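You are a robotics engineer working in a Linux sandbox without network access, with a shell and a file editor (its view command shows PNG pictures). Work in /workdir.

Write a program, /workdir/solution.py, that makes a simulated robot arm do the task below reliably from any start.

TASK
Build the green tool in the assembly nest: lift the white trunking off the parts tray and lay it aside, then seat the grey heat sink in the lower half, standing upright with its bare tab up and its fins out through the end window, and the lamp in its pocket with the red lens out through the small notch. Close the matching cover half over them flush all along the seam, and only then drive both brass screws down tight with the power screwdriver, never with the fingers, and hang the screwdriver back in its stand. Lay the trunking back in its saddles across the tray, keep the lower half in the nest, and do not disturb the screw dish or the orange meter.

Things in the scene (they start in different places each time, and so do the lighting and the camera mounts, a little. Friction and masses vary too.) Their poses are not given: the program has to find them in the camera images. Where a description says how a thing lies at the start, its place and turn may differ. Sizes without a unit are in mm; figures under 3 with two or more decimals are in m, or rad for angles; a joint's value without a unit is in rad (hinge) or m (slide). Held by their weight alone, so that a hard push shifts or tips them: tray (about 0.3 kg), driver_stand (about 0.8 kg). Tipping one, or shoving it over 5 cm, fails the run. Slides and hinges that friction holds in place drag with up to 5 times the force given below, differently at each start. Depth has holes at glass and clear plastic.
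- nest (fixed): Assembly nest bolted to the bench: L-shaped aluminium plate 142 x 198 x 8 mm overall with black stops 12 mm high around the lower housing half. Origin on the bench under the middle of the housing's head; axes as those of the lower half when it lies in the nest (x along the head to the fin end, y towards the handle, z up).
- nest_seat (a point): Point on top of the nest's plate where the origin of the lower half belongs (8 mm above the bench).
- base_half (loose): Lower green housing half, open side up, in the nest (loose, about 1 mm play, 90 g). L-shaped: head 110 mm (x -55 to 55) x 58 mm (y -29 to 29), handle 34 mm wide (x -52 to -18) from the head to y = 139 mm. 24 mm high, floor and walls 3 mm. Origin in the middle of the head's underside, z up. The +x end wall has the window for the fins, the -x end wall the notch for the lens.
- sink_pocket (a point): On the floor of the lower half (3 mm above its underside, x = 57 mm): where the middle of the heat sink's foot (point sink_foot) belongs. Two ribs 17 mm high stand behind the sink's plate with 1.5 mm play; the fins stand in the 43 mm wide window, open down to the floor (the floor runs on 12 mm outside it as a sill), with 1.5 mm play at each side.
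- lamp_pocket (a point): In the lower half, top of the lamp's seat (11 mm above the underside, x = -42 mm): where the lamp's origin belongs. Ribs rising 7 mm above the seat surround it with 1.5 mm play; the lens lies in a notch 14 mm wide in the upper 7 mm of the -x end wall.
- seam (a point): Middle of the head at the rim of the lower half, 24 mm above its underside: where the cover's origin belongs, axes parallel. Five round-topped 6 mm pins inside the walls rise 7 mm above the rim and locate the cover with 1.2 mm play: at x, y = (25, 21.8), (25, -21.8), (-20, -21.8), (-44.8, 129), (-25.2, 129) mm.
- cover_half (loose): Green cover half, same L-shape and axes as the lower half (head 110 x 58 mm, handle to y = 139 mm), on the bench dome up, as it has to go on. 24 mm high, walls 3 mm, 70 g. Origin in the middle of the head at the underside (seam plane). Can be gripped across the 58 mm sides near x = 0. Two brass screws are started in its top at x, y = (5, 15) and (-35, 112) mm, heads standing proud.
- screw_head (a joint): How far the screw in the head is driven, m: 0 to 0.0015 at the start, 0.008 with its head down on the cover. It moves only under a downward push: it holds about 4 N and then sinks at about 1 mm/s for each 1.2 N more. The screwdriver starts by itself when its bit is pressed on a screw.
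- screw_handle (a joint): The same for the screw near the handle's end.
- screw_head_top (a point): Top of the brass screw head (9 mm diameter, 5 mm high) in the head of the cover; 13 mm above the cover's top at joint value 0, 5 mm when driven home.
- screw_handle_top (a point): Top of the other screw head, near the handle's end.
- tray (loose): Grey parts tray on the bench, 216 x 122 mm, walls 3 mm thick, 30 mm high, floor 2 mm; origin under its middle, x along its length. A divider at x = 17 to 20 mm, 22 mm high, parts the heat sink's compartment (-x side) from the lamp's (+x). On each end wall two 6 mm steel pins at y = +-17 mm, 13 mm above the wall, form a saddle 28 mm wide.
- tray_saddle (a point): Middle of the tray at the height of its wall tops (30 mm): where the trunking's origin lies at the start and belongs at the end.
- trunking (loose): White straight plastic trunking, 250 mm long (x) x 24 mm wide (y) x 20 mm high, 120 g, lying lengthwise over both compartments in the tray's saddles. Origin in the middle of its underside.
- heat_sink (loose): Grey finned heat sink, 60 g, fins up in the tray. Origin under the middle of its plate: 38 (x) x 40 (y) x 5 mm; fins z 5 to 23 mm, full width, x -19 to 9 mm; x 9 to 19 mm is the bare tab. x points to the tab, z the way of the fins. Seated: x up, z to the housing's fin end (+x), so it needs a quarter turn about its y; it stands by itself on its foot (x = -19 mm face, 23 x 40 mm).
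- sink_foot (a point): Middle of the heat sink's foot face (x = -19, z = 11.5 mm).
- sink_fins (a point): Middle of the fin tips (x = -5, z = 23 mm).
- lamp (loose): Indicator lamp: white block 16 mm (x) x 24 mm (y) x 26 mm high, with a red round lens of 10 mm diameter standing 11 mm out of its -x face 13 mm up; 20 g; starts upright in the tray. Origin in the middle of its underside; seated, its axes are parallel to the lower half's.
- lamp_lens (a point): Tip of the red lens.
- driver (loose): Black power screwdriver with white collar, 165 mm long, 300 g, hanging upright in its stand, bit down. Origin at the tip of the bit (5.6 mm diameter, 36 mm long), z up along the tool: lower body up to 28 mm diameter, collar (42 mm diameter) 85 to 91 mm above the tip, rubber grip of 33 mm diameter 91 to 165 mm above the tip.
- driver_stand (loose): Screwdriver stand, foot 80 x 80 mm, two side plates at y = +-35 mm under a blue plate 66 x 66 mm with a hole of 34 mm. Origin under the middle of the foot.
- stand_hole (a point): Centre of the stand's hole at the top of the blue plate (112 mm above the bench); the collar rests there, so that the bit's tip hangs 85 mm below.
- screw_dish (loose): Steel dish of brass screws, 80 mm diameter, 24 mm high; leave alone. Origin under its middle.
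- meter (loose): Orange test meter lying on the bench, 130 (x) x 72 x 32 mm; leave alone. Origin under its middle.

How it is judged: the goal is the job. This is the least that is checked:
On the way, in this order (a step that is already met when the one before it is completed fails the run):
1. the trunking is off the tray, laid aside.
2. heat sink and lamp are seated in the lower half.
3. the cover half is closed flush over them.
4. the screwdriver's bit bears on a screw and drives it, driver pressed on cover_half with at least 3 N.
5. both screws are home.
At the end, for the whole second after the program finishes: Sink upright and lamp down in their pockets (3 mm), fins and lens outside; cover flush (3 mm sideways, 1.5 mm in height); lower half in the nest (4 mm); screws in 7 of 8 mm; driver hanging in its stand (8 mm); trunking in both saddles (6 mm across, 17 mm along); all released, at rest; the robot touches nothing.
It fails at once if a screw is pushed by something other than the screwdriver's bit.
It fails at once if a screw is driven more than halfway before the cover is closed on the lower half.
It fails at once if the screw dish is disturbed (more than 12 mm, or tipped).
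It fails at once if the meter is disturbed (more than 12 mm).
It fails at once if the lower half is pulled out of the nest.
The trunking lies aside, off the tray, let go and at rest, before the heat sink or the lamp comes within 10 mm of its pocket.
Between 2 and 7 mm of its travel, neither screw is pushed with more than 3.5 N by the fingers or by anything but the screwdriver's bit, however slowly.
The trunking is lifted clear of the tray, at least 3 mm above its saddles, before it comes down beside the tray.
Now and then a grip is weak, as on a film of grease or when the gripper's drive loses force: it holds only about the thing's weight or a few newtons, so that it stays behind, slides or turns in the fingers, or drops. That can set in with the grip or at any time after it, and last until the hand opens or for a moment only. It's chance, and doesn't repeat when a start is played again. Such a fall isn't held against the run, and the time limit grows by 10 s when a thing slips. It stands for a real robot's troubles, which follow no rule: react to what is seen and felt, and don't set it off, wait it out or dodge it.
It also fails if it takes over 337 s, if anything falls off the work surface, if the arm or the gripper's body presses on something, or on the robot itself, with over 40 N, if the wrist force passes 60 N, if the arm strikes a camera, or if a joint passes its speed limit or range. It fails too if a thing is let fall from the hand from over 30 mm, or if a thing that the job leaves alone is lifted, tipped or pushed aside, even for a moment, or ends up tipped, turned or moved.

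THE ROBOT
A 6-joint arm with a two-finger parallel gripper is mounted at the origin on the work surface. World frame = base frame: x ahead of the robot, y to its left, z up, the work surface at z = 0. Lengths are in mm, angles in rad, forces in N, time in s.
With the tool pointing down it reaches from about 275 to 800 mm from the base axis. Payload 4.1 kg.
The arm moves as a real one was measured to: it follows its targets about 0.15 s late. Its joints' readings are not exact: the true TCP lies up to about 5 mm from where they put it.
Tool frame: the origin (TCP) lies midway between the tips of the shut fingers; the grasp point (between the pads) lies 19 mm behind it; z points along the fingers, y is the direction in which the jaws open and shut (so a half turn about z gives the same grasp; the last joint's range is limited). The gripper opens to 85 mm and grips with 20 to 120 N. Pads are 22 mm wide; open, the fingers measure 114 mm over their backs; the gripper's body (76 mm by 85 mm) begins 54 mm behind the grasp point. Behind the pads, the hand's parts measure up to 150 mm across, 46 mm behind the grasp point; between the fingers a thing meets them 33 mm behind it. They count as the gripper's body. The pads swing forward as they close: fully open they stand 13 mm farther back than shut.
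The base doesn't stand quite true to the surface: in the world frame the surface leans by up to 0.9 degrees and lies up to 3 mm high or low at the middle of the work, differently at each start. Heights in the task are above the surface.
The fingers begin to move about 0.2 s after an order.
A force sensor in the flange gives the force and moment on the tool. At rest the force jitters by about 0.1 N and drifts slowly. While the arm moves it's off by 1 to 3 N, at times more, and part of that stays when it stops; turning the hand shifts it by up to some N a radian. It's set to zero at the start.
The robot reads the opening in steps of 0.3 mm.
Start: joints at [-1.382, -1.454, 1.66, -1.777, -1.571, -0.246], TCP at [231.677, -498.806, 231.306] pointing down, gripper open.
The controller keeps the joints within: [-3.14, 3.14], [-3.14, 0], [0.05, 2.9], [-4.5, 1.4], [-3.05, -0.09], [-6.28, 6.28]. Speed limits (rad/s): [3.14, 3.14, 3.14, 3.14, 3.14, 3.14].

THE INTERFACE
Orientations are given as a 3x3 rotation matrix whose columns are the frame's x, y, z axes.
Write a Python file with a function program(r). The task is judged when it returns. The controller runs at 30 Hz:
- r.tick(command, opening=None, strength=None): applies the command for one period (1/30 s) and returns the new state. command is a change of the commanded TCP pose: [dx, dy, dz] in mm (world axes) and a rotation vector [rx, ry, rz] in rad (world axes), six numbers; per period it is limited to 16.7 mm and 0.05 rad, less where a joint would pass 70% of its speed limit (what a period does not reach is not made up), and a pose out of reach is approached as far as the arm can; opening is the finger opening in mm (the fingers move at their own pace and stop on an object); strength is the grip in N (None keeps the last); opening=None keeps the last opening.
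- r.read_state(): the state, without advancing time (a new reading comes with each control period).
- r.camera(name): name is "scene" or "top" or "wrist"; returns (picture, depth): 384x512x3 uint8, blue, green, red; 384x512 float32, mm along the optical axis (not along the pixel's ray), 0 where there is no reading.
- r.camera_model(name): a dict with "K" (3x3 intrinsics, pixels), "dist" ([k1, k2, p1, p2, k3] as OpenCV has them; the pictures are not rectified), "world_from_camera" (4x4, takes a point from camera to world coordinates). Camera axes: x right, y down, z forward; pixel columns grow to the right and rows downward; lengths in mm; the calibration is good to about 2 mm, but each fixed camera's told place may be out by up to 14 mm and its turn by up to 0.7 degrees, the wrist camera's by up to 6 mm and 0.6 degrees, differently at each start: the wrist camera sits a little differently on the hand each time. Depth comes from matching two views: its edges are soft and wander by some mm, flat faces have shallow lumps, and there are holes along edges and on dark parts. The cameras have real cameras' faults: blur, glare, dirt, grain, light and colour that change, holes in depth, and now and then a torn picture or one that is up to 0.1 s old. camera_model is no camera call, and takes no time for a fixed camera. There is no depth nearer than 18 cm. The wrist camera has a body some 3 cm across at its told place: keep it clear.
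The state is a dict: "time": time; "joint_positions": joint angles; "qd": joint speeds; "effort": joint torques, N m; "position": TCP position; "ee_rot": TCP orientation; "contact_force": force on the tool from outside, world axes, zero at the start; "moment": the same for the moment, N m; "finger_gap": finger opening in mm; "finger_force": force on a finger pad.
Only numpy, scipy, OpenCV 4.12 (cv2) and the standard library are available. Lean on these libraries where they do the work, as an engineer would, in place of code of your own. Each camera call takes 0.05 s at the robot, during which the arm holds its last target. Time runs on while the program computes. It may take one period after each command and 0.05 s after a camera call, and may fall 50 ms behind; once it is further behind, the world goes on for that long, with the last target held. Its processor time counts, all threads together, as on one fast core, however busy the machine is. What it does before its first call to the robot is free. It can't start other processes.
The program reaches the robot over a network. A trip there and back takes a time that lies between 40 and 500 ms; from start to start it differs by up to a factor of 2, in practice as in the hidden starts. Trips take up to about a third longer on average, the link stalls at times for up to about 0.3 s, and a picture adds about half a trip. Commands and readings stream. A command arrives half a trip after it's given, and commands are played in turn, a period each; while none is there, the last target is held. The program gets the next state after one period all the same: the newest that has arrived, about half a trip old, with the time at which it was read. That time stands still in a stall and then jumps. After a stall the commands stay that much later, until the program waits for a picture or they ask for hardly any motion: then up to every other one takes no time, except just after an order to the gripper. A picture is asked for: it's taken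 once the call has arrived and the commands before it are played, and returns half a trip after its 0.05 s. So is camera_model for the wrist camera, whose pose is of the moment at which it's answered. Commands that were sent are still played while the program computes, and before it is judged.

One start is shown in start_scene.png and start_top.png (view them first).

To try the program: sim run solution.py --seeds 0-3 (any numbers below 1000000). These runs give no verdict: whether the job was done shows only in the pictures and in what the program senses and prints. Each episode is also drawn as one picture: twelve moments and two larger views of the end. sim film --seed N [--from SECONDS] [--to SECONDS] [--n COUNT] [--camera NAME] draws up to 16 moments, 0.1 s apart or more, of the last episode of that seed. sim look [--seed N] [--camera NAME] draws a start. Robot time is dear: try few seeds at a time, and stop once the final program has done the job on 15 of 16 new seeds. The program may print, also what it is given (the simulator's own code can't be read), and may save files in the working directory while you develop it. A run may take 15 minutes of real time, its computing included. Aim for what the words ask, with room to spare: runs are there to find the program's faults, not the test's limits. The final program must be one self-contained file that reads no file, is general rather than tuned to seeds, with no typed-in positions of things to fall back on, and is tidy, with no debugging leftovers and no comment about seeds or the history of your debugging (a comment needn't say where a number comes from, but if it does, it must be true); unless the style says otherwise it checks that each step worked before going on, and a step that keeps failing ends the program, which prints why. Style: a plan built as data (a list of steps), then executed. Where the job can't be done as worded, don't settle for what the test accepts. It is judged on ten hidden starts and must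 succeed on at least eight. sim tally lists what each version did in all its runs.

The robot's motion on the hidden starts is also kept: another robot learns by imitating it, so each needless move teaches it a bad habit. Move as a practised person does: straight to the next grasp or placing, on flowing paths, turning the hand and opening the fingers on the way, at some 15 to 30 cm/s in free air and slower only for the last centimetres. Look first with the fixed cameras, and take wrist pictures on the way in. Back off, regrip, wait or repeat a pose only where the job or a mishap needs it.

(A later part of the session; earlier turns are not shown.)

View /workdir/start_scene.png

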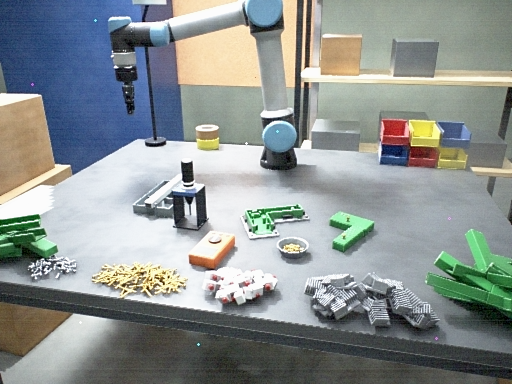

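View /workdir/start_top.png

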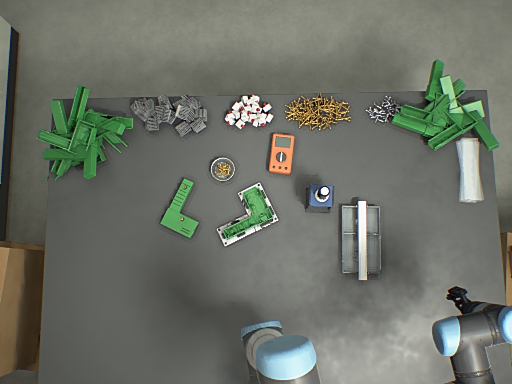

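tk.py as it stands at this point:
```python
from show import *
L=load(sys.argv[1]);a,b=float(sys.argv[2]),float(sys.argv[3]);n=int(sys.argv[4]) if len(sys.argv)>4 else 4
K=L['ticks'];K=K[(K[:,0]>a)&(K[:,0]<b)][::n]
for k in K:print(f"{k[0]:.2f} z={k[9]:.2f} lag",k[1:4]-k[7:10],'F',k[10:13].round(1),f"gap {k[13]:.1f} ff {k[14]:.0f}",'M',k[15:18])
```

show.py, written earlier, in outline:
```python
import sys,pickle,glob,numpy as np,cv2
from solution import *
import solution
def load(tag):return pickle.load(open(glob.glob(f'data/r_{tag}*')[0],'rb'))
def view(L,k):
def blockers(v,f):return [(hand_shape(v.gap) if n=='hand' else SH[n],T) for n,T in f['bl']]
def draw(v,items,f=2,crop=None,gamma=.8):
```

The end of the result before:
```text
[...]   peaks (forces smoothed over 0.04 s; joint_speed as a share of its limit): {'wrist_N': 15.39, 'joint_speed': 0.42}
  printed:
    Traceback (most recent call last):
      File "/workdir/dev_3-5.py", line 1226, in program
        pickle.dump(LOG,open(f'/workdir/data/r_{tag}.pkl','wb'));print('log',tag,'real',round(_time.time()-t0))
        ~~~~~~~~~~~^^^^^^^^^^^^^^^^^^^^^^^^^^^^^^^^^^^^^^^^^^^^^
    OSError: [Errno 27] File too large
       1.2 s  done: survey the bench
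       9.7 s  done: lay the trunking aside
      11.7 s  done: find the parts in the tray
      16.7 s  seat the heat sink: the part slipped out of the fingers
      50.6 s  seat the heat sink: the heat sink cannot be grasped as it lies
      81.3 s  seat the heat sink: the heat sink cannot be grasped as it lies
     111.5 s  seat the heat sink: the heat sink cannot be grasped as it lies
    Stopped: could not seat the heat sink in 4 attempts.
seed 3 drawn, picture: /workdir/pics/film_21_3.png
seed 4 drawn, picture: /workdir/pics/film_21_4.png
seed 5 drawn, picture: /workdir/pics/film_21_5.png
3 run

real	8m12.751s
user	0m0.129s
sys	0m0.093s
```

```bash
cd /workdir; ls -la data | tail -5; python3 show.py 18399 | cut -c1-160 | grep -v "depth\|go ->\|pads\|release\|press"; python3 tk.py 18399 63 66 3; python3 show.py 18326 | cut -c1-160 | grep -v "go ->\|pads\|release\|press" | head -50
```

View /workdir/pics/film_21_4.png

View /workdir/pics/film_21_3.png

```text
-rw-r--r-- 1 agent agent  4180687 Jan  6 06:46 r_17967_900_404.pkl
-rw-r--r-- 1 agent agent  4191822 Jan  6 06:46 r_17973_902_720.pkl
-rw-r--r-- 1 agent agent 54273863 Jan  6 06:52 r_18326_580_630.pkl
-rw-r--r-- 1 agent agent 52257769 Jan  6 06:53 r_18399_581_720.pkl
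-rw-r--r-- 1 agent agent 67108864 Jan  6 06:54 r_18476_582_404.pkl
   1.0 look 1 tcp [ 231.68 -498.81  231.31] normal [0.39 0.28] z0 11.2 tilt [ 0.08 -0.02] shift [ 1.13  0.4   4.   -0.21]
   5.6 look 2 tcp [520. 372. 169.] normal [ 0.39 -0.09] z0 6.5 tilt [ 0.   -0.04] shift [ 1.12  0.38  4.06 -0.23]
   5.6    fit trunking q=0.99 moved [-0.27 -2.57  0.   -0.   -0.   -0.64] at [529.73 375.43  36.42] -0.6
   5.6    fit tray q=0.96 moved [-0.72  0.03 -1.01  0.03 -0.08 -0.69] at [521.   375.46   5.47] -0.7
   7.8 grip -> None gap 22.6
  10.9 lower -> 0.3606532115818336 gap 22.6
  13.3 look 3 tcp [498.5  375.53 136.63] normal [ 0.39 -0.1 ] z0 5.5 tilt [ 0.   -0.04] shift [ 1.12  0.38  4.06 -0.23]
  13.3    fit trunking q=0.65 moved [ 0.02  0.98 -0.   -0.01 -0.    0.12] at [521.76 264.4    5.1 ] -0.5
  13.3    fit tray q=0.96 moved [ 0.01 -0.11  1.15  0.02  0.    0.02] at [521.03 375.34   5.43] -0.7
  13.3    fit heat sink q=0.76 moved [ 0.34  0.82 -0.   -0.   -0.   -0.82] at [484.2  379.68   7.55] 89.2
  13.3    fit lamp q=0.97 moved [ 0.64 -0.62  0.   -0.    0.    1.26] at [583.52 374.61   6.87] -10.7
  16.0 look 4 tcp [485.19 420.55  66.13] normal [ 0.02 -0.16] z0 5.2 tilt [-0.02  0.28] shift [ 1.12  0.38  4.06 -0.23]
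  16.0    fit heat sink q=0.88 moved [ 0.19  0.04 -0.   -0.01  0.   -0.46] at [484.16 379.88   7.13] 88.7
  17.7 grip -> None gap 38.1
  21.1 look 5 tcp [564.59  43.42  84.41] normal [0.15 0.45] z0 5.2 tilt [-0.08  0.18] shift [ 1.12  0.38  4.06 -0.23]
  21.1    fit heat sink q=0.86 moved [-0.28 -0.09  0.02 -0.07  0.01 -0.34] at [550.84  43.3   83.47] -44.2
  21.1    fit heat sink q=0.85 moved [-0.78  0.03  1.01 -0.42 -0.2  -0.32] at [550.44  43.49  82.39] -72.2
  21.1    fit lower half q=0.92 moved [-0.24  1.18 -0.35  0.08  0.    0.77] at [510.83  38.64  12.99] -2.2
  22.5 look 6 tcp [570.16  36.76  58.84] normal [0.15 0.46] z0 5.1 tilt [-0.09  0.18] shift [ 1.12  0.38  4.06 -0.23]
  22.5    fit lower half q=0.90 moved [ 0.43  0.03  0.25 -0.06  0.08  0.08] at [511.26  38.66  13.24] -2.1
  22.5    fit heat sink q=0.90 moved [ 0.05 -0.04  0.02 -0.04  0.08 -0.09] at [556.36  37.16  57.88] 49.1
  22.5 XX above heat sink rel [44.95 -0.15 44.81]
  25.5 look 7 tcp [570.1   36.59  36.89] normal [0.14 0.45] z0 5.2 tilt [-0.08  0.19] shift [ 1.12  0.38  4.06 -0.23]
  25.5    fit lower half q=0.95 moved [ 0.08  0.14  0.21  0.06  0.1  -0.06] at [510.92  38.78  13.2 ] -2.3
  25.5    fit heat sink q=0.92 moved [-0.06  0.04  0.01 -0.03 -0.18 -0.11] at [556.4   37.05  35.79] 99.1
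  25.5 XX bottom heat sink rel [45.42 -0.04 22.77]
  25.5 lower -> 1.0061592868338816 gap 38.1
  27.4 look 8 tcp [570.1   36.57  84.89] normal [0.15 0.46] z0 5.2 tilt [-0.08  0.19] shift [ 1.12  0.38  4.06 -0.23]
  27.4    fit lower half q=0.93 moved [ 0.13 -0.04  0.03  0.04  0.01  0.03] at [510.96  38.6   13.03] -2.2
  27.4    fit heat sink q=0.92 moved [ 0.13  0.02  0.01 -0.03 -0.12 -0.14] at [556.61  37.01  34.92] 84.1
  27.4    fit heat sink q=0.92 moved [ 0.21 -0.01 -0.01 -0.23 -0.67 -0.11] at [556.69  36.97  34.9 ] 130.7
  31.2 look 9 tcp [584.04 374.47  82.38] normal [ 0.16 -0.  ] z0 5.0 tilt [-0.09  0.19] shift [ 1.12  0.38  4.06 -0.23]
  31.2    fit lamp q=0.89 moved [0.62 0.35 0.   0.   0.   0.29] at [584.19 374.84   6.99] -10.4
  32.9 grip -> None gap 22.6
  35.8 look 10 tcp [469.05  40.37  84.62] normal [0.14 0.24] z0 5.8 tilt [-0.09  0.19] shift [ 1.12  0.38  4.06 -0.23]
  35.8    fit lamp q=0.84 moved [-0.27 -0.07  0.    0.01  0.11  0.01] at [468.77  40.36  69.12] -2.2
  35.8    fit lamp q=0.94 moved [-0.9   0.03  1.29  0.17  0.88 -0.05] at [468.34  40.32  67.84] -2.1
  35.8    fit lower half q=0.93 moved [ 1.04 -0.44  0.17 -0.06 -0.02 -0.08] at [511.98  38.1   13.58] -2.3
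  37.2 look 11 tcp [470.34  39.81  49.17] normal [0.2  0.22] z0 5.7 tilt [-0.09  0.19] shift [ 1.12  0.38  4.06 -0.23]
  37.2    fit lower half q=0.92 moved [ 0.05  0.12  0.12 -0.01 -0.03 -0.02] at [512.04  38.22  13.71] -2.3
  37.2    fit lamp q=0.87 moved [ 0.04 -0.12  0.01  0.    0.04 -0.08] at [470.09  39.96  33.66] -2.2
  37.2 XX above lamp rel [-42.01  -0.01  19.89]
  39.2 look 12 tcp [470.72  39.7   40.4 ] normal [0.26 0.24] z0 5.7 tilt [-0.1  0.2] shift [ 1.12  0.38  4.06 -0.23]
  39.2    fit lower half q=0.90 moved [-0.36  0.17  0.25 -0.03 -0.01 -0.02] at [511.63  38.29  13.84] -2.3
  39.2    fit lamp q=0.92 moved [-0.   -0.06  0.    0.    0.04 -0.13] at [470.45  39.79  24.9 ] -2.1
  39.2 XX bottom lamp rel [-41.23  -0.2   10.98]
  39.3 lower -> 0.22956306714163427 gap 22.6
  41.2 look 13 tcp [470.33  39.76 100.41] normal [0.14 0.23] z0 5.9 tilt [-0.1  0.2] shift [ 1.12  0.38  4.06 -0.23]
  41.2    fit lower half q=0.94 moved [ 0.06  0.01  0.16 -0.05  0.    0.01] at [512.05  38.11  13.79] -2.3
  41.2    fit lamp q=0.94 moved [-0.02  0.08  0.    0.01  0.02  0.56] at [470.09  39.89  24.88] -1.7
  41.2    fit lamp q=0.96 moved [0.42 0.17 1.97 0.12 0.81 0.63] at [470.53  39.97  26.85] -1.6
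  43.1 look 14 tcp [ 515.53 -109.46  107.5 ] normal [0.19 0.34] z0 6.2 tilt [-0.1  0.2] shift [ 1.06  0.37  4.19 -0.24]
  43.1    fit cover q=0.74 moved [ 1.02  1.72 -0.46 -0.   -0.14 -0.57] at [ 520.83 -113.25    5.78] 116.9
  45.2 grip -> None gap 56.4
  48.5 look 15 tcp [511.05  38.24  78.73] normal [0.17 0.22] z0 5.7 tilt [-0.09  0.2 ] shift [ 1.06  0.37  4.19 -0.24]
  48.5    fit cover q=0.72 moved [ 0.13  0.11  0.04  0.08 -0.17  0.1 ] at [511.92  38.32  77.69] -2.4
  48.5    fit cover q=0.73 moved [ 0.08  0.25  0.61 -0.1   0.25  0.05] at [511.97  38.46  77.11] -2.3
  51.3 lower -> -0.010856905165886038 gap 56.4
  53.3 look 16 tcp [511.22  38.13  98.82] normal [0.16 0.21] z0 5.8 tilt [-0.09  0.2 ] shift [ 1.06  0.37  4.19 -0.24]
  53.3    fit cover q=0.81 moved [ 0.6  -0.03  0.   -0.04 -0.03  0.13] at [512.7   38.15  37.79] -2.1
  53.3    fit cover q=0.79 moved [ 0.5  -0.18  0.26 -0.49  0.06  0.05] at [512.6   38.01  38.05] -2.2
  55.6 look 17 tcp [ 697.56 -155.94  250.91] normal [0.14 0.31] z0 5.8 tilt [-0.09  0.2 ] shift [ 1.06  0.37  4.19 -0.24]
  55.6    fit screwdriver q=0.89 moved [-1.99 -0.48  0.   -0.   -0.01  0.  ] at [ 696.75 -154.53   32.75] -173.2
  55.6    fit stand q=0.88 moved [ 0.91  4.48 -0.   -0.    0.    1.88] at [ 694.86 -155.1     5.76] -165.3
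  57.6 grip -> None gap 31.1
  60.4 look 18 tcp [518.4   53.7  238.42] normal [0.14 0.2 ] z0 5.9 tilt [-0.09  0.2 ] shift [ 1.06  0.37  4.19 -0.24]
  60.4    fit screwdriver q=0.70 moved [ 0.2  -0.01  0.01  0.06  0.17  0.  ] at [517.45  53.   110.41] 177.8
  60.4    fit screwdriver q=0.76 moved [-0.29  0.03  0.91  0.17  0.39  0.01] at [517.45  52.79 109.51] 177.8
  60.4    fit cover q=0.85 moved [-0.04  0.3  -0.24  0.02  0.02 -0.01] at [512.66  38.45  37.72] -2.1
  67.0 look 19 tcp [482.23 152.3  238.05] normal [0.14 0.13] z0 5.9 tilt [-0.09  0.2 ] shift [ 1.06  0.37  4.19 -0.24]
  67.0    fit screwdriver q=0.72 moved [-0.01 -0.03  0.01  0.02  0.03 -0.  ] at [481.6  151.71 110.03] 177.8
  67.0    fit screwdriver q=0.82 moved [-0.28 -0.01  0.59  0.03  0.23  0.  ] at [481.42 151.72 109.46] 177.8
  67.0    fit cover q=0.85 moved [-0.44 -0.01 -0.1   0.11  0.1  -0.06] at [512.22  38.42  37.79] -2.2
  75.4 look 20 tcp [ 695.32 -154.18  267.34] normal [0.13 0.31] z0 5.8 tilt [-0.08  0.2 ] shift [ 1.06  0.37  4.19 -0.24]
  75.4    fit screwdriver q=0.75 moved [-0.04 -0.13  0.01 -0.05  0.09  0.  ] at [ 694.53 -154.88  139.31] 177.8
  75.4    fit screwdriver q=0.78 moved [-0.87  0.09  1.64  0.08  0.62  0.  ] at [ 694.17 -154.93  137.69] 177.8
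  75.4    fit stand q=0.93 moved [-0.    0.01  0.   -0.    0.    0.  ] at [ 694.87 -155.11    5.81] -165.3
  78.5 lower -> 0.3189752646412281 gap 31.1
  80.5 look 21 tcp [ 695.48 -154.15  236.6 ] normal [0.17 0.3 ] z0 5.8 tilt [-0.08  0.2 ] shift [ 1.06  0.37  4.19 -0.24]
  80.5    fit stand q=0.93 moved [ 0.36 -0.12 -0.   -0.    0.   -0.01] at [ 694.49 -155.09    5.76] -165.3
  80.5    fit screwdriver q=0.88 moved [-0.45 -0.02  0.   -0.03 -0.11  0.01] at [ 695.   -154.82   32.76] 177.8
  80.5    fit screwdriver q=0.85 moved [ 0.15 -0.21 -0.85 -0.12 -0.48  0.  ] at [ 694.37 -154.79   31.91] 177.8
  84.1 look 22 tcp [522.81 264.14 144.53] normal [0.15 0.04] z0 5.5 tilt [-0.08  0.2 ] shift [ 1.06  0.37  4.19 -0.24]
  84.1    fit trunking q=0.81 moved [-0.94 -0.97  0.    0.    0.   -0.12] at [520.81 263.44   5.49] -0.6
  86.3 grip -> None gap 22.6
  88.4 look 23 tcp [521.14 375.22  84.3 ] normal [ 0.18 -0.02] z0 5.4 tilt [-0.08  0.2 ] shift [ 1.06  0.37  4.19 -0.24]
  88.4    fit trunking q=0.95 moved [-0.08 -0.2  -0.01 -0.08  0.12 -0.07] at [521.18 375.04  80.31] -0.6
  88.4    fit trunking q=0.98 moved [-0.08 -0.23 -1.06 -0.56 -0.19 -0.03] at [521.21 375.03  81.36] -0.6
  88.4    fit tray q=0.95 moved [ 0.41 -0.17  0.03  0.04  0.   -0.03] at [521.44 375.17   5.58] -0.7
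  91.3 lower -> 0.19641182468138269 gap 22.6
  93.2 look 24 tcp [521.41 375.31  99.76] normal [ 0.17 -0.01] z0 5.4 tilt [-0.08  0.2 ] shift [ 1.06  0.37  4.19 -0.24]
  93.2    fit tray q=0.93 moved [-0.02 -0.08  0.04  0.03 -0.   -0.01] at [521.41 375.09   5.65] -0.7
  93.2    fit trunking q=0.98 moved [ 0.01  0.18  0.01  0.02  0.01 -0.1 ] at [521.47 375.2   35.66] -0.8
  93.2    fit trunking q=0.98 moved [-0.01  0.17  2.25  0.43 -0.52 -0.12] at [521.45 375.18  37.9 ] -0.8
63.02 z=200.14 lag [-0.38  0.01 -2.15] F [ 0.1  5.6 14.1] gap 31.1 ff 100 M [0.39 0.77 0.03]
63.11 z=199.78 lag [-0.38  0.   -2.18] F [ 0.4  5.6 13.9] gap 31.1 ff 100 M [0.4  0.78 0.03]
63.21 z=199.38 lag [-0.38  0.01 -2.19] F [ 0.   6.2 14.3] gap 31.1 ff 100 M [0.4  0.78 0.03]
63.32 z=198.95 lag [-0.38  0.01 -2.15] F [ 0.2  5.8 13.8] gap 31.1 ff 100 M [0.39 0.78 0.03]
63.42 z=198.55 lag [-0.39  0.01 -2.15] F [ 0.3  5.9 13.7] gap 31.1 ff 100 M [0.4  0.77 0.04]
63.51 z=198.18 lag [-0.39  0.01 -2.19] F [ 0.7  5.9 13.9] gap 31.1 ff 100 M [0.4  0.77 0.03]
63.62 z=197.75 lag [-0.39  0.01 -2.15] F [ 0.9  6.2 14. ] gap 31.1 ff 100 M [0.4  0.77 0.03]
63.71 z=197.38 lag [-0.39  0.01 -2.19] F [ 0.9  6.  14. ] gap 31.1 ff 100 M [0.39 0.76 0.03]
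63.81 z=196.99 lag [-0.39  0.01 -2.19] F [ 0.8  5.8 13.9] gap 31.1 ff 100 M [0.39 0.76 0.03]
63.91 z=196.59 lag [-0.39  0.02 -2.19] F [ 1.   5.9 14.4] gap 31.1 ff 100 M [0.39 0.77 0.03]
64.01 z=196.18 lag [-0.38  0.01 -2.19] F [ 1.2  5.6 14.4] gap 31.1 ff 100 M [0.39 0.76 0.03]
64.11 z=195.78 lag [-0.39  0.01 -2.19] F [ 0.6  5.8 14. ] gap 31.1 ff 100 M [0.38 0.77 0.03]
64.21 z=195.38 lag [-0.38  0.01 -2.18] F [ 1.1  5.8 13.7] gap 31.1 ff 100 M [0.37 0.77 0.02]
64.31 z=194.98 lag [-0.39  0.01 -2.18] F [ 1.   5.9 13.8] gap 31.1 ff 100 M [0.37 0.78 0.03]
64.41 z=194.58 lag [-0.39  0.01 -2.18] F [ 1.2  5.7 13.7] gap 31.1 ff 100 M [0.38 0.77 0.02]
64.51 z=194.39 lag [-0.5   0.03 -2.39] F [ 0.9  5.7 18. ] gap 31.1 ff 101 M [0.43 0.94 0.03]
64.61 z=194.24 lag [-0.61  0.04  0.12] F [ 0.6  6.3 21.3] gap 31.1 ff 101 M [0.48 1.12 0.02]
64.71 z=194.09 lag [-0.72  0.05  1.17] F [-0.4  6.3 24.4] gap 31.1 ff 101 M [0.52 1.3  0.03]
64.82 z=194.39 lag [-0.53  0.2   5.01] F [ 0.6  5.9 13.7] gap 31.1 ff 101 M [0.4  0.92 0.03]
64.91 z=194.81 lag [-1.24  2.98 12.58] F [2.5 5.6 5.2] gap 31.1 ff 100 M [0.28 0.47 0.02]
65.01 z=195.91 lag [-2.95  8.65 17.66] F [ 3.2  5.4 -4.3] gap 31.1 ff 99 M [ 0.17 -0.1   0.03]
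65.11 z=200.38 lag [0.04 0.61 4.04] F [ 2.6  5.5 -4.4] gap 31.1 ff 99 M [ 0.1  -0.13  0.03]
65.21 z=207.57 lag [  1.76  -4.54 -10.03] F [ 2.8  7.2 -2.4] gap 31.1 ff 99 M [ 0.34 -0.04  0.03]
65.32 z=208.67 lag [  1.52  -4.58 -13.95] F [ 3.   6.3 -2.3] gap 31.1 ff 99 M [ 0.25 -0.09  0.04]
65.42 z=202.86 lag [ 0.7  -1.77 -8.49] F [ 2.5  6.7 -3.7] gap 31.1 ff 99 M [ 0.14 -0.12  0.03]
65.52 z=197.62 lag [-0.24  1.2  -2.49] F [ 3.3  6.  -4.3] gap 31.1 ff 99 M [ 0.19 -0.12  0.04]
65.62 z=195.11 lag [-3.23  9.36  3.5 ] F [ 2.7  5.5 -0.8] gap 31.1 ff 99 M [0.24 0.01 0.03]
65.71 z=194.98 lag [-9.42 25.51 10.98] F [2.3 4.6 2.6] gap 31.1 ff 99 M [-0.25  0.18  0.03]
65.82 z=195.90 lag [-16.23  44.55  20.11] F [ 3.8  4.8 -4.1] gap 31.1 ff 99 M [ 0.   -0.16  0.03]
65.92 z=200.01 lag [-21.07  57.6   26.14] F [ 2.9  4.1 -3.7] gap 31.1 ff 99 M [-0.02 -0.16  0.04]
   0.8 look 1 tcp [ 231.68 -498.81  231.31] normal [-0.88 -0.09] z0 -5.5 tilt [-0.14 -0.05] shift [ 0.48  0.6  -3.02 -0.04]
   3.1 look 2 tcp [ 479.99 -224.01  169.  ] normal [-0.97 -0.17] z0 -1.1 tilt [-0.04  0.02] shift [ 0.49  0.59 -3.04 -0.06]
   3.1    depth trunking 0.80
   3.1    fit trunking q=0.99 moved [ 1.58 -3.65 -0.    0.    0.   -0.11] at [ 485.58 -213.65   29.03] -0.1
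   3.1    depth tray 0.61
   3.1    fit tray q=0.90 moved [ 0.67 -0.02 -0.89 -0.01 -0.03 -0.13] at [ 482.26 -213.67   -1.91] -0.1
   5.3 grip -> None gap 22.6
   8.5 lower -> 0.3654065549659861 gap 22.6
  10.8 look 3 tcp [ 459.76 -213.68  128.58] normal [-0.97 -0.16] z0 -2.4 tilt [-0.04  0.02] shift [ 0.49  0.59 -3.04 -0.06]
  10.8    fit trunking q=0.65 moved [ 0.01  0.91 -0.   -0.01 -0.   -0.05] at [ 481.59 -324.74   -2.38] -0.2
  10.8    fit tray q=0.92 moved [-0.14 -0.26  0.89 -0.01 -0.01 -0.02] at [ 482.11 -213.94   -2.05] -0.2
  10.8    depth heat sink 0.62
  10.8    fit heat sink q=0.85 moved [-0.76  0.57 -0.   -0.    0.   -3.37] at [ 445.71 -218.79   -0.69] 98.6
  10.8    depth lamp 0.84
  10.8    fit lamp q=0.99 moved [ 0.26 -0.92  0.   -0.   -0.   -2.23] at [ 545.87 -214.86    1.02] -32.2
  13.0 look 4 tcp [ 444.47 -219.     71.8 ] normal [-1.17 -0.01] z0 -2.8 tilt [-0.19  0.21] shift [ 0.49  0.59 -3.04 -0.06]
  13.0    fit heat sink q=0.72 moved [-0.88 -0.19 -0.    0.    0.    0.24] at [ 446.02 -219.63   -0.77] 98.9
  14.7 grip -> None gap 38.4
  17.9 look 5 tcp [ 445.19 -425.62   14.68] normal [-1.17 -0.01] z0 -2.8 tilt [-0.19  0.21] shift [ 0.49  0.59 -3.04 -0.06]
  17.9    fit lower half q=0.00 moved [ 0.  0. -0. -0.  0. -0.] at [558.26 -57.67   8.72] 24.0
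  17.9    fit heat sink q=0.79 moved [ 0.05 -0.17  0.02 -0.02  0.03  0.25] at [ 445.61 -425.67    2.17] 89.8
  17.9 XX above heat sink rel [-252.68 -290.34   -3.55]
  19.1 look 6 tcp [ 445.48 -425.92    9.84] normal [-1.17 -0.01] z0 -2.8 tilt [-0.19  0.21] shift [ 0.49  0.59 -3.04 -0.06]
  19.1    fit lower half q=0.00 moved [ 0.  0. -0. -0.  0. -0.] at [558.26 -57.67   8.72] 24.0
  19.1    fit heat sink q=0.79 moved [ 0.   -0.17  0.02 -0.03  0.01  0.3 ] at [ 445.91 -425.93   -2.68] 89.7
  19.1 XX bottom heat sink rel [-252.59 -290.68   -8.4 ]
  19.1 lower -> 0.1267861075124553 gap 38.4
  20.9 look 7 tcp [ 444.1  -425.66   69.67] normal [-1.07  0.09] z0 -3.1 tilt [-0.19  0.2 ] shift [ 0.49  0.59 -3.04 -0.06]
  20.9    fit heat sink q=0.72 moved [ 0.15 -0.08 -0.    0.    0.   -0.29] at [ 445.66 -425.5    -3.04] 89.7
  22.5 grip -> None gap 38.4
  25.0 look 8 tcp [ 445.22 -425.58   14.42] normal [-1.07  0.09] z0 -3.1 tilt [-0.19  0.2 ] shift [ 0.49  0.59 -3.04 -0.06]
  25.0    fit lower half q=0.00 moved [ 0.  0. -0.  0.  0. -0.] at [558.26 -57.67   8.72] 24.0
  25.0    fit heat sink q=0.78 moved [ 0.22 -0.17  0.02 -0.    0.09  0.08] at [ 445.63 -425.84    1.91] 89.9
  25.0 XX above heat sink rel [-252.74 -290.49   -3.81]
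  26.1 look 9 tcp [ 445.54 -425.94    9.78] normal [-1.07  0.09] z0 -3.0 tilt [-0.19  0.2 ] shift [ 0.49  0.59 -3.04 -0.06]
  26.1    fit lower half q=0.00 moved [ 0.  0. -0.  0.  0. -0.] at [558.26 -57.67   8.72] 24.0
  26.1    fit heat sink q=0.78 moved [ 0.19 -0.17  0.02 -0.01  0.09  0.07] at [ 445.94 -426.18   -2.73] 89.9
  26.1 XX bottom heat sink rel [-252.67 -290.92   -8.45]
  26.1 lower -> 0.32382447141912485 gap 38.4
  27.9 look 10 tcp [ 444.22 -425.54   69.42] normal [-1.07  0.1 ] z0 -3.1 tilt [-0.2  0.2] shift [ 0.49  0.59 -3.04 -0.06]
  27.9    fit heat sink q=0.78 moved [-0.05 -0.08 -0.    0.    0.    0.2 ] at [ 445.66 -425.7    -3.04] 90.2
  29.6 grip -> None gap 38.4
  32.1 look 11 tcp [ 445.23 -425.59   14.44] normal [-1.07  0.1 ] z0 -3.0 tilt [-0.2  0.2] shift [ 0.49  0.59 -3.04 -0.06]
  32.1    fit lower half q=0.00 moved [ 0.  0.  0. -0. -0.  0.] at [558.26 -57.67   8.72] 24.0
  32.1    fit heat sink q=0.77 moved [ 0.16 -0.17  0.02 -0.01  0.09  0.07] at [ 445.63 -425.79    1.92] 89.9
  32.1 XX above heat sink rel [-252.72 -290.45   -3.8 ]
  33.2 look 12 tcp [ 445.53 -425.92    9.77] normal [-1.07  0.1 ] z0 -3.0 tilt [-0.2  0.2] shift [ 0.49  0.59 -3.04 -0.06]
  33.2    fit lower half q=0.00 moved [ 0.  0.  0. -0. -0.  0.] at [558.26 -57.67   8.72] 24.0
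  33.2    fit heat sink q=0.78 moved [ 0.12 -0.16  0.02 -0.01  0.04  0.06] at [ 445.92 -426.08   -2.75] 89.9
  33.2 XX bottom heat sink rel [-252.64 -290.82   -8.47]
```

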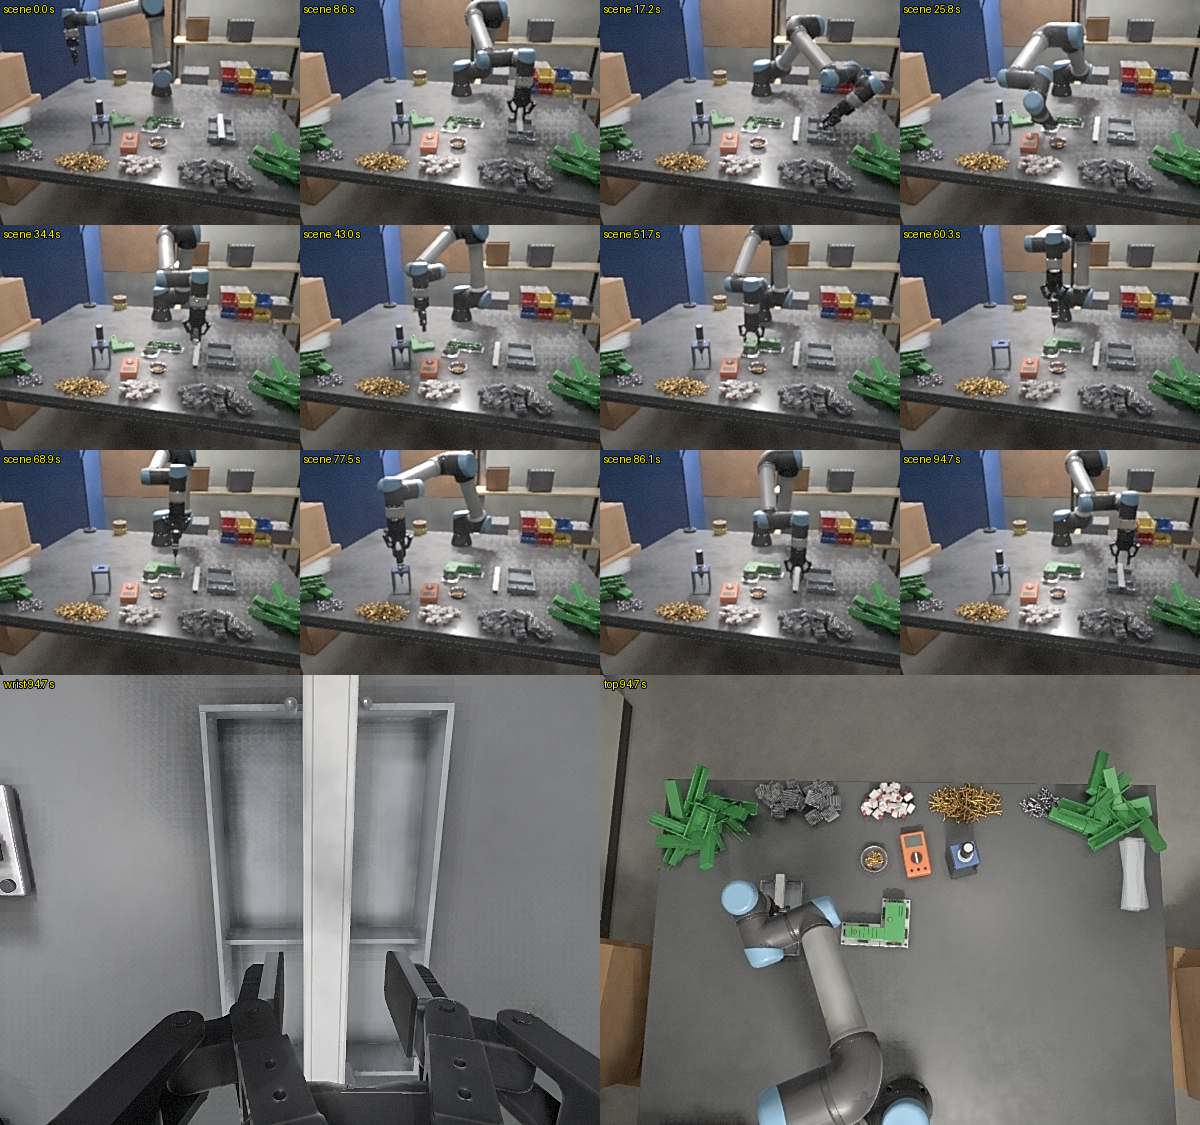

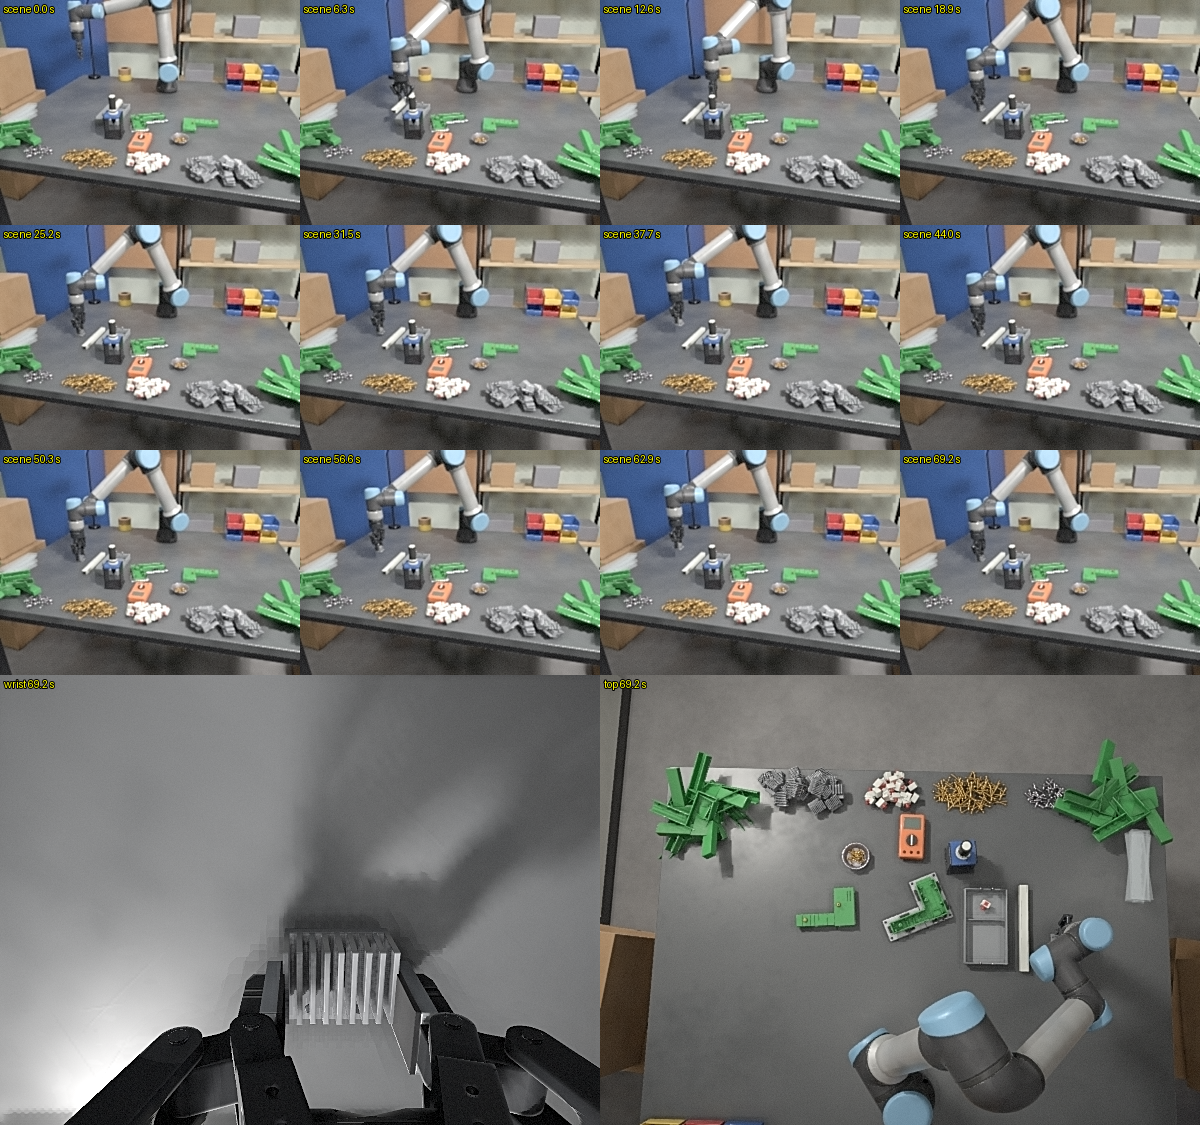

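```bash
cd /workdir; sim film --seed 5 --from 15.4 --to 20 --n 12 --camera wrist; python3 tk.py 18326 52 56 6; cat > v10.py <<'E'
from show import *
for tag in ('17419','17528','18399','18326'):
    L=load(tag);v=view(L,0);lay=Layout(v);b,c=lay.housings();s=lay.stand()
    B,qb=fit_edges(v,BASE.shape,v.bench.frame(b[:2,3],heading(b),8),{0:6,1:6,5:4},ON_BENCH)
    r=[fit_edges(v,STAND.shape,v.bench.frame(s[:2,3],y),{0:12,1:12,5:8},ON_BENCH) for y in np.radians([-30,-15,0,15,30,45])]
    S,qs=max(r,key=lambda a:a[1])
    fb=[f['T'] for f in L['fits'] if f['name']=='lower half'][-1];fs=[f['T'] for f in L['fits'] if f['name'] in('screwdriver','stand') and f['q']>.7][:2]
    print(tag,round(qb,2),np.round([q for _,q in r],2),'rough',(s-b)[:2,3],'fit',(S-B)[:2,3],round(np.degrees(heading(S))),'true',[((f-fb)[:2,3],round(np.degrees(heading(f)))) for f in fs],'baseyaw',np.degrees([heading(b),heading(B),heading(fb)]))
E
python3 v10.py
```

```text
picture: /workdir/pics/part_0_5.png
52.01 z=78.91 lag [-0.06  0.04 -9.97] F [ 0.3 -0.5 -0.7] gap 39.6 ff 8 M [0.01 0.02 0.01]
52.21 z=71.59 lag [ -0.18   0.09 -26.68] F [ 0.1 -1.1 -0.2] gap 39.6 ff 7 M [0.   0.02 0.  ]
52.41 z=50.60 lag [ -0.11   0.11 -26.26] F [-1.2 -0.1 -0.7] gap 39.6 ff 7 M [-0.01  0.03 -0.  ]
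52.61 z=28.94 lag [  0.13  -0.05 -13.14] F [ 0.   0.3 -1.1] gap 39.6 ff 7 M [-0.    0.03  0.  ]
52.80 z=17.88 lag [ 0.11 -0.12 -3.43] F [ 0.8 -0.4 -1. ] gap 39.6 ff 7 M [-0.    0.02  0.01]
53.23 z=14.42 lag [ 0.04 -0.03 -0.44] F [ 0.5 -0.8 -0.9] gap 39.6 ff 7 M [-0.    0.02  0.  ]
53.42 z=14.11 lag [ 0.05 -0.02 -2.78] F [ 0.4 -0.7 -0.7] gap 39.6 ff 7 M [-0.01  0.02  0.01]
53.62 z=11.88 lag [ 0.06 -0.04 -1.59] F [ 0.2 -1.  -0.6] gap 39.6 ff 7 M [-0.    0.03  0.01]
53.83 z=10.47 lag [ 0.05 -0.05 -0.98] F [ 0.3 -1.1 -0.4] gap 39.6 ff 7 M [-0.    0.03  0.  ]
54.02 z=9.64 lag [ 0.05 -0.04 -0.94] F [ 0.  -1.  -0.7] gap 39.6 ff 7 M [-0.01  0.02  0.  ]
54.23 z=8.93 lag [ 0.02  0.03 -1.04] F [ 0.2 -1.1  1. ] gap 39.6 ff 7 M [-0.01  0.08  0.01]
54.42 z=8.13 lag [ 0.02  0.03 -1.04] F [ 0.1 -0.7  1. ] gap 39.6 ff 7 M [-0.    0.08  0.01]
54.62 z=7.34 lag [ 0.02  0.04 -1.05] F [ 0.2 -0.7  1.5] gap 39.6 ff 7 M [-0.01  0.08  0.  ]
54.83 z=6.54 lag [ 0.02  0.04 -1.04] F [ 0.  -1.   0.9] gap 40.0 ff 7 M [-0.01  0.08  0.  ]
55.02 z=5.74 lag [ 0.02  0.04 -1.05] F [-0.4 -0.8  0.7] gap 40.0 ff 7 M [-0.01  0.09 -0.  ]
55.23 z=4.94 lag [ 0.01  0.04 -0.5 ] F [-0.2 -0.9  0.7] gap 40.0 ff 7 M [-0.    0.09  0.  ]
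55.42 z=4.53 lag [0.   0.03 0.02] F [-0.  -0.8  0.8] gap 40.0 ff 7 M [-0.    0.08  0.01]
55.84 z=4.52 lag [-0.01 -0.02  1.87] F [ 0.2 -0.9  0.1] gap 40.0 ff 7 M [-0.02  0.01  0.01]
17419 0.77 [0.42 0.64 0.79 0.74 0.82 0.39] rough [  -4. -296.] fit [  -2.8  -293.03] 7 true [(array([  -1.99, -297.86]), -155), (array([  -2.  , -297.79]), -158)] baseyaw [24.   21.58 21.78]
17528 0.66 [0.57 0.59 0.72 0.73 0.54 0.65] rough [124. 236.] fit [128.74 238.21] 7 true [(array([126.89, 238.72]), 180), (array([127.77, 238.55]), 6)] baseyaw [-4.   -5.69 -5.78]
18399 0.65 [0.37 0.45 0.92 0.95 0.98 0.54] rough [ 180. -192.] fit [ 182.19 -193.73] 14 true [(array([ 184.71, -192.65]), -173), (array([ 182.81, -193.21]), -165)] baseyaw [ 0.   -4.72 -2.26]
18326 0.69 [0.41 0.88 0.88 0.88 0.6  0.37] rough [116. -76.] fit [120.4  -77.95] 4 true [] baseyaw [24.   22.81 24.  ]
```

View /workdir/pics/part_0_5.png

```bash
cd /workdir; python3 tk.py 18326 49 52 5 | cut -c1-110
```

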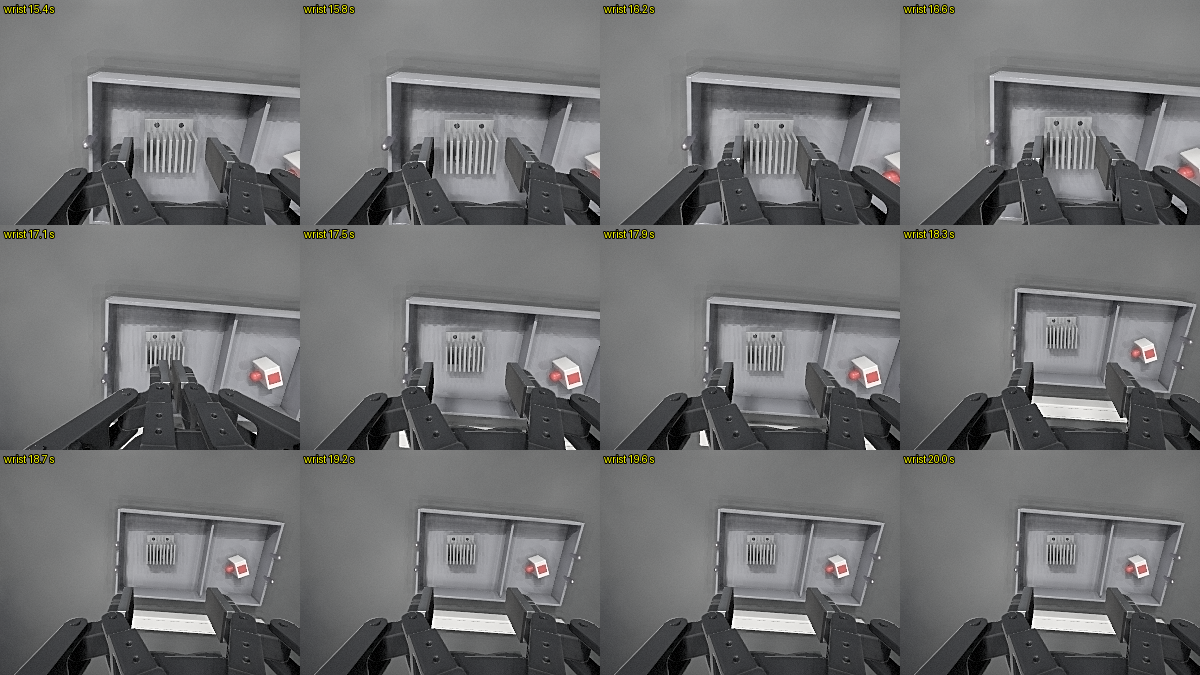

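```text
49.08 z=69.41 lag [ 0.01  0.   -0.02] F [ 0.3 -0.6 -0.4] gap 56.1 ff 0 M [0.   0.02 0.01]
49.24 z=69.41 lag [ 0.11  0.01 -4.29] F [ 0.7 -0.6 -0.5] gap 56.1 ff 0 M [0.01 0.02 0.01]
49.41 z=67.61 lag [  0.32   0.09 -18.09] F [ 1.2 -0.1  0.8] gap 56.1 ff 0 M [-0.01  0.02  0.01]
49.58 z=57.04 lag [  0.42   0.11 -25.66] F [ 1.  -1.4  0.7] gap 56.1 ff 0 M [-0.01  0.02  0.01]
49.74 z=39.88 lag [  0.38   0.04 -22.45] F [ 0.5 -1.5  0. ] gap 56.1 ff 0 M [-0.01  0.02  0.  ]
49.91 z=24.01 lag [  0.26  -0.03 -13.24] F [ 0.1 -1.7 -0.1] gap 56.1 ff 0 M [-0.    0.02  0.  ]
50.08 z=13.88 lag [ 0.14 -0.07 -4.42] F [-0.1 -1.2 -0.1] gap 56.1 ff 0 M [-0.01  0.02  0.01]
50.24 z=10.15 lag [ 0.06 -0.06 -0.7 ] F [ 0.1 -0.8  0.3] gap 56.1 ff 0 M [-0.    0.02  0.01]
50.41 z=9.52 lag [ 0.01 -0.02 -0.07] F [ 0.3 -0.7 -0. ] gap 56.1 ff 0 M [-0.01  0.02 -0.  ]
50.58 z=9.45 lag [ 0.01 -0.01 -0.01] F [ 0.7 -0.6 -0.1] gap 43.9 ff 0 M [-0.    0.02  0.  ]
50.74 z=9.77 lag [-0.14  0.21 -0.31] F [ 0.9 -0.9  3. ] gap 38.4 ff 52 M [-0.02 -0.    0.01]
50.91 z=9.77 lag [-0.17  0.21  1.35] F [ 0.9 -0.9  2.8] gap 38.4 ff 52 M [-0.05 -0.02  0.01]
51.07 z=10.07 lag [-0.16 -0.02 10.73] F [ 0.7 -0.6 -0.6] gap 38.4 ff 51 M [0.01 0.02 0.01]
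51.24 z=15.69 lag [-0.35 -0.07 26.84] F [ 0.  -0.4 -1.9] gap 38.4 ff 51 M [0.01 0.01 0.  ]
51.41 z=31.84 lag [-0.19 -0.09 35.37] F [ 0.9 -0.3 -1.1] gap 38.4 ff 51 M [0.01 0.02 0.01]
51.57 z=54.53 lag [ 0.4  -0.01 23.97] F [ 0.2 -0.3 -1.7] gap 38.4 ff 51 M [0.02 0.02 0.01]
51.74 z=73.37 lag [0.19 0.09 6.06] F [ 0.3 -0.6 -0.1] gap 38.4 ff 51 M [0.01 0.02 0.01]
51.91 z=78.67 lag [ 0.    0.04 -2.44] F [ 0.4 -0.6 -0.8] gap 39.3 ff 25 M [0.04 0.01 0.  ]
```

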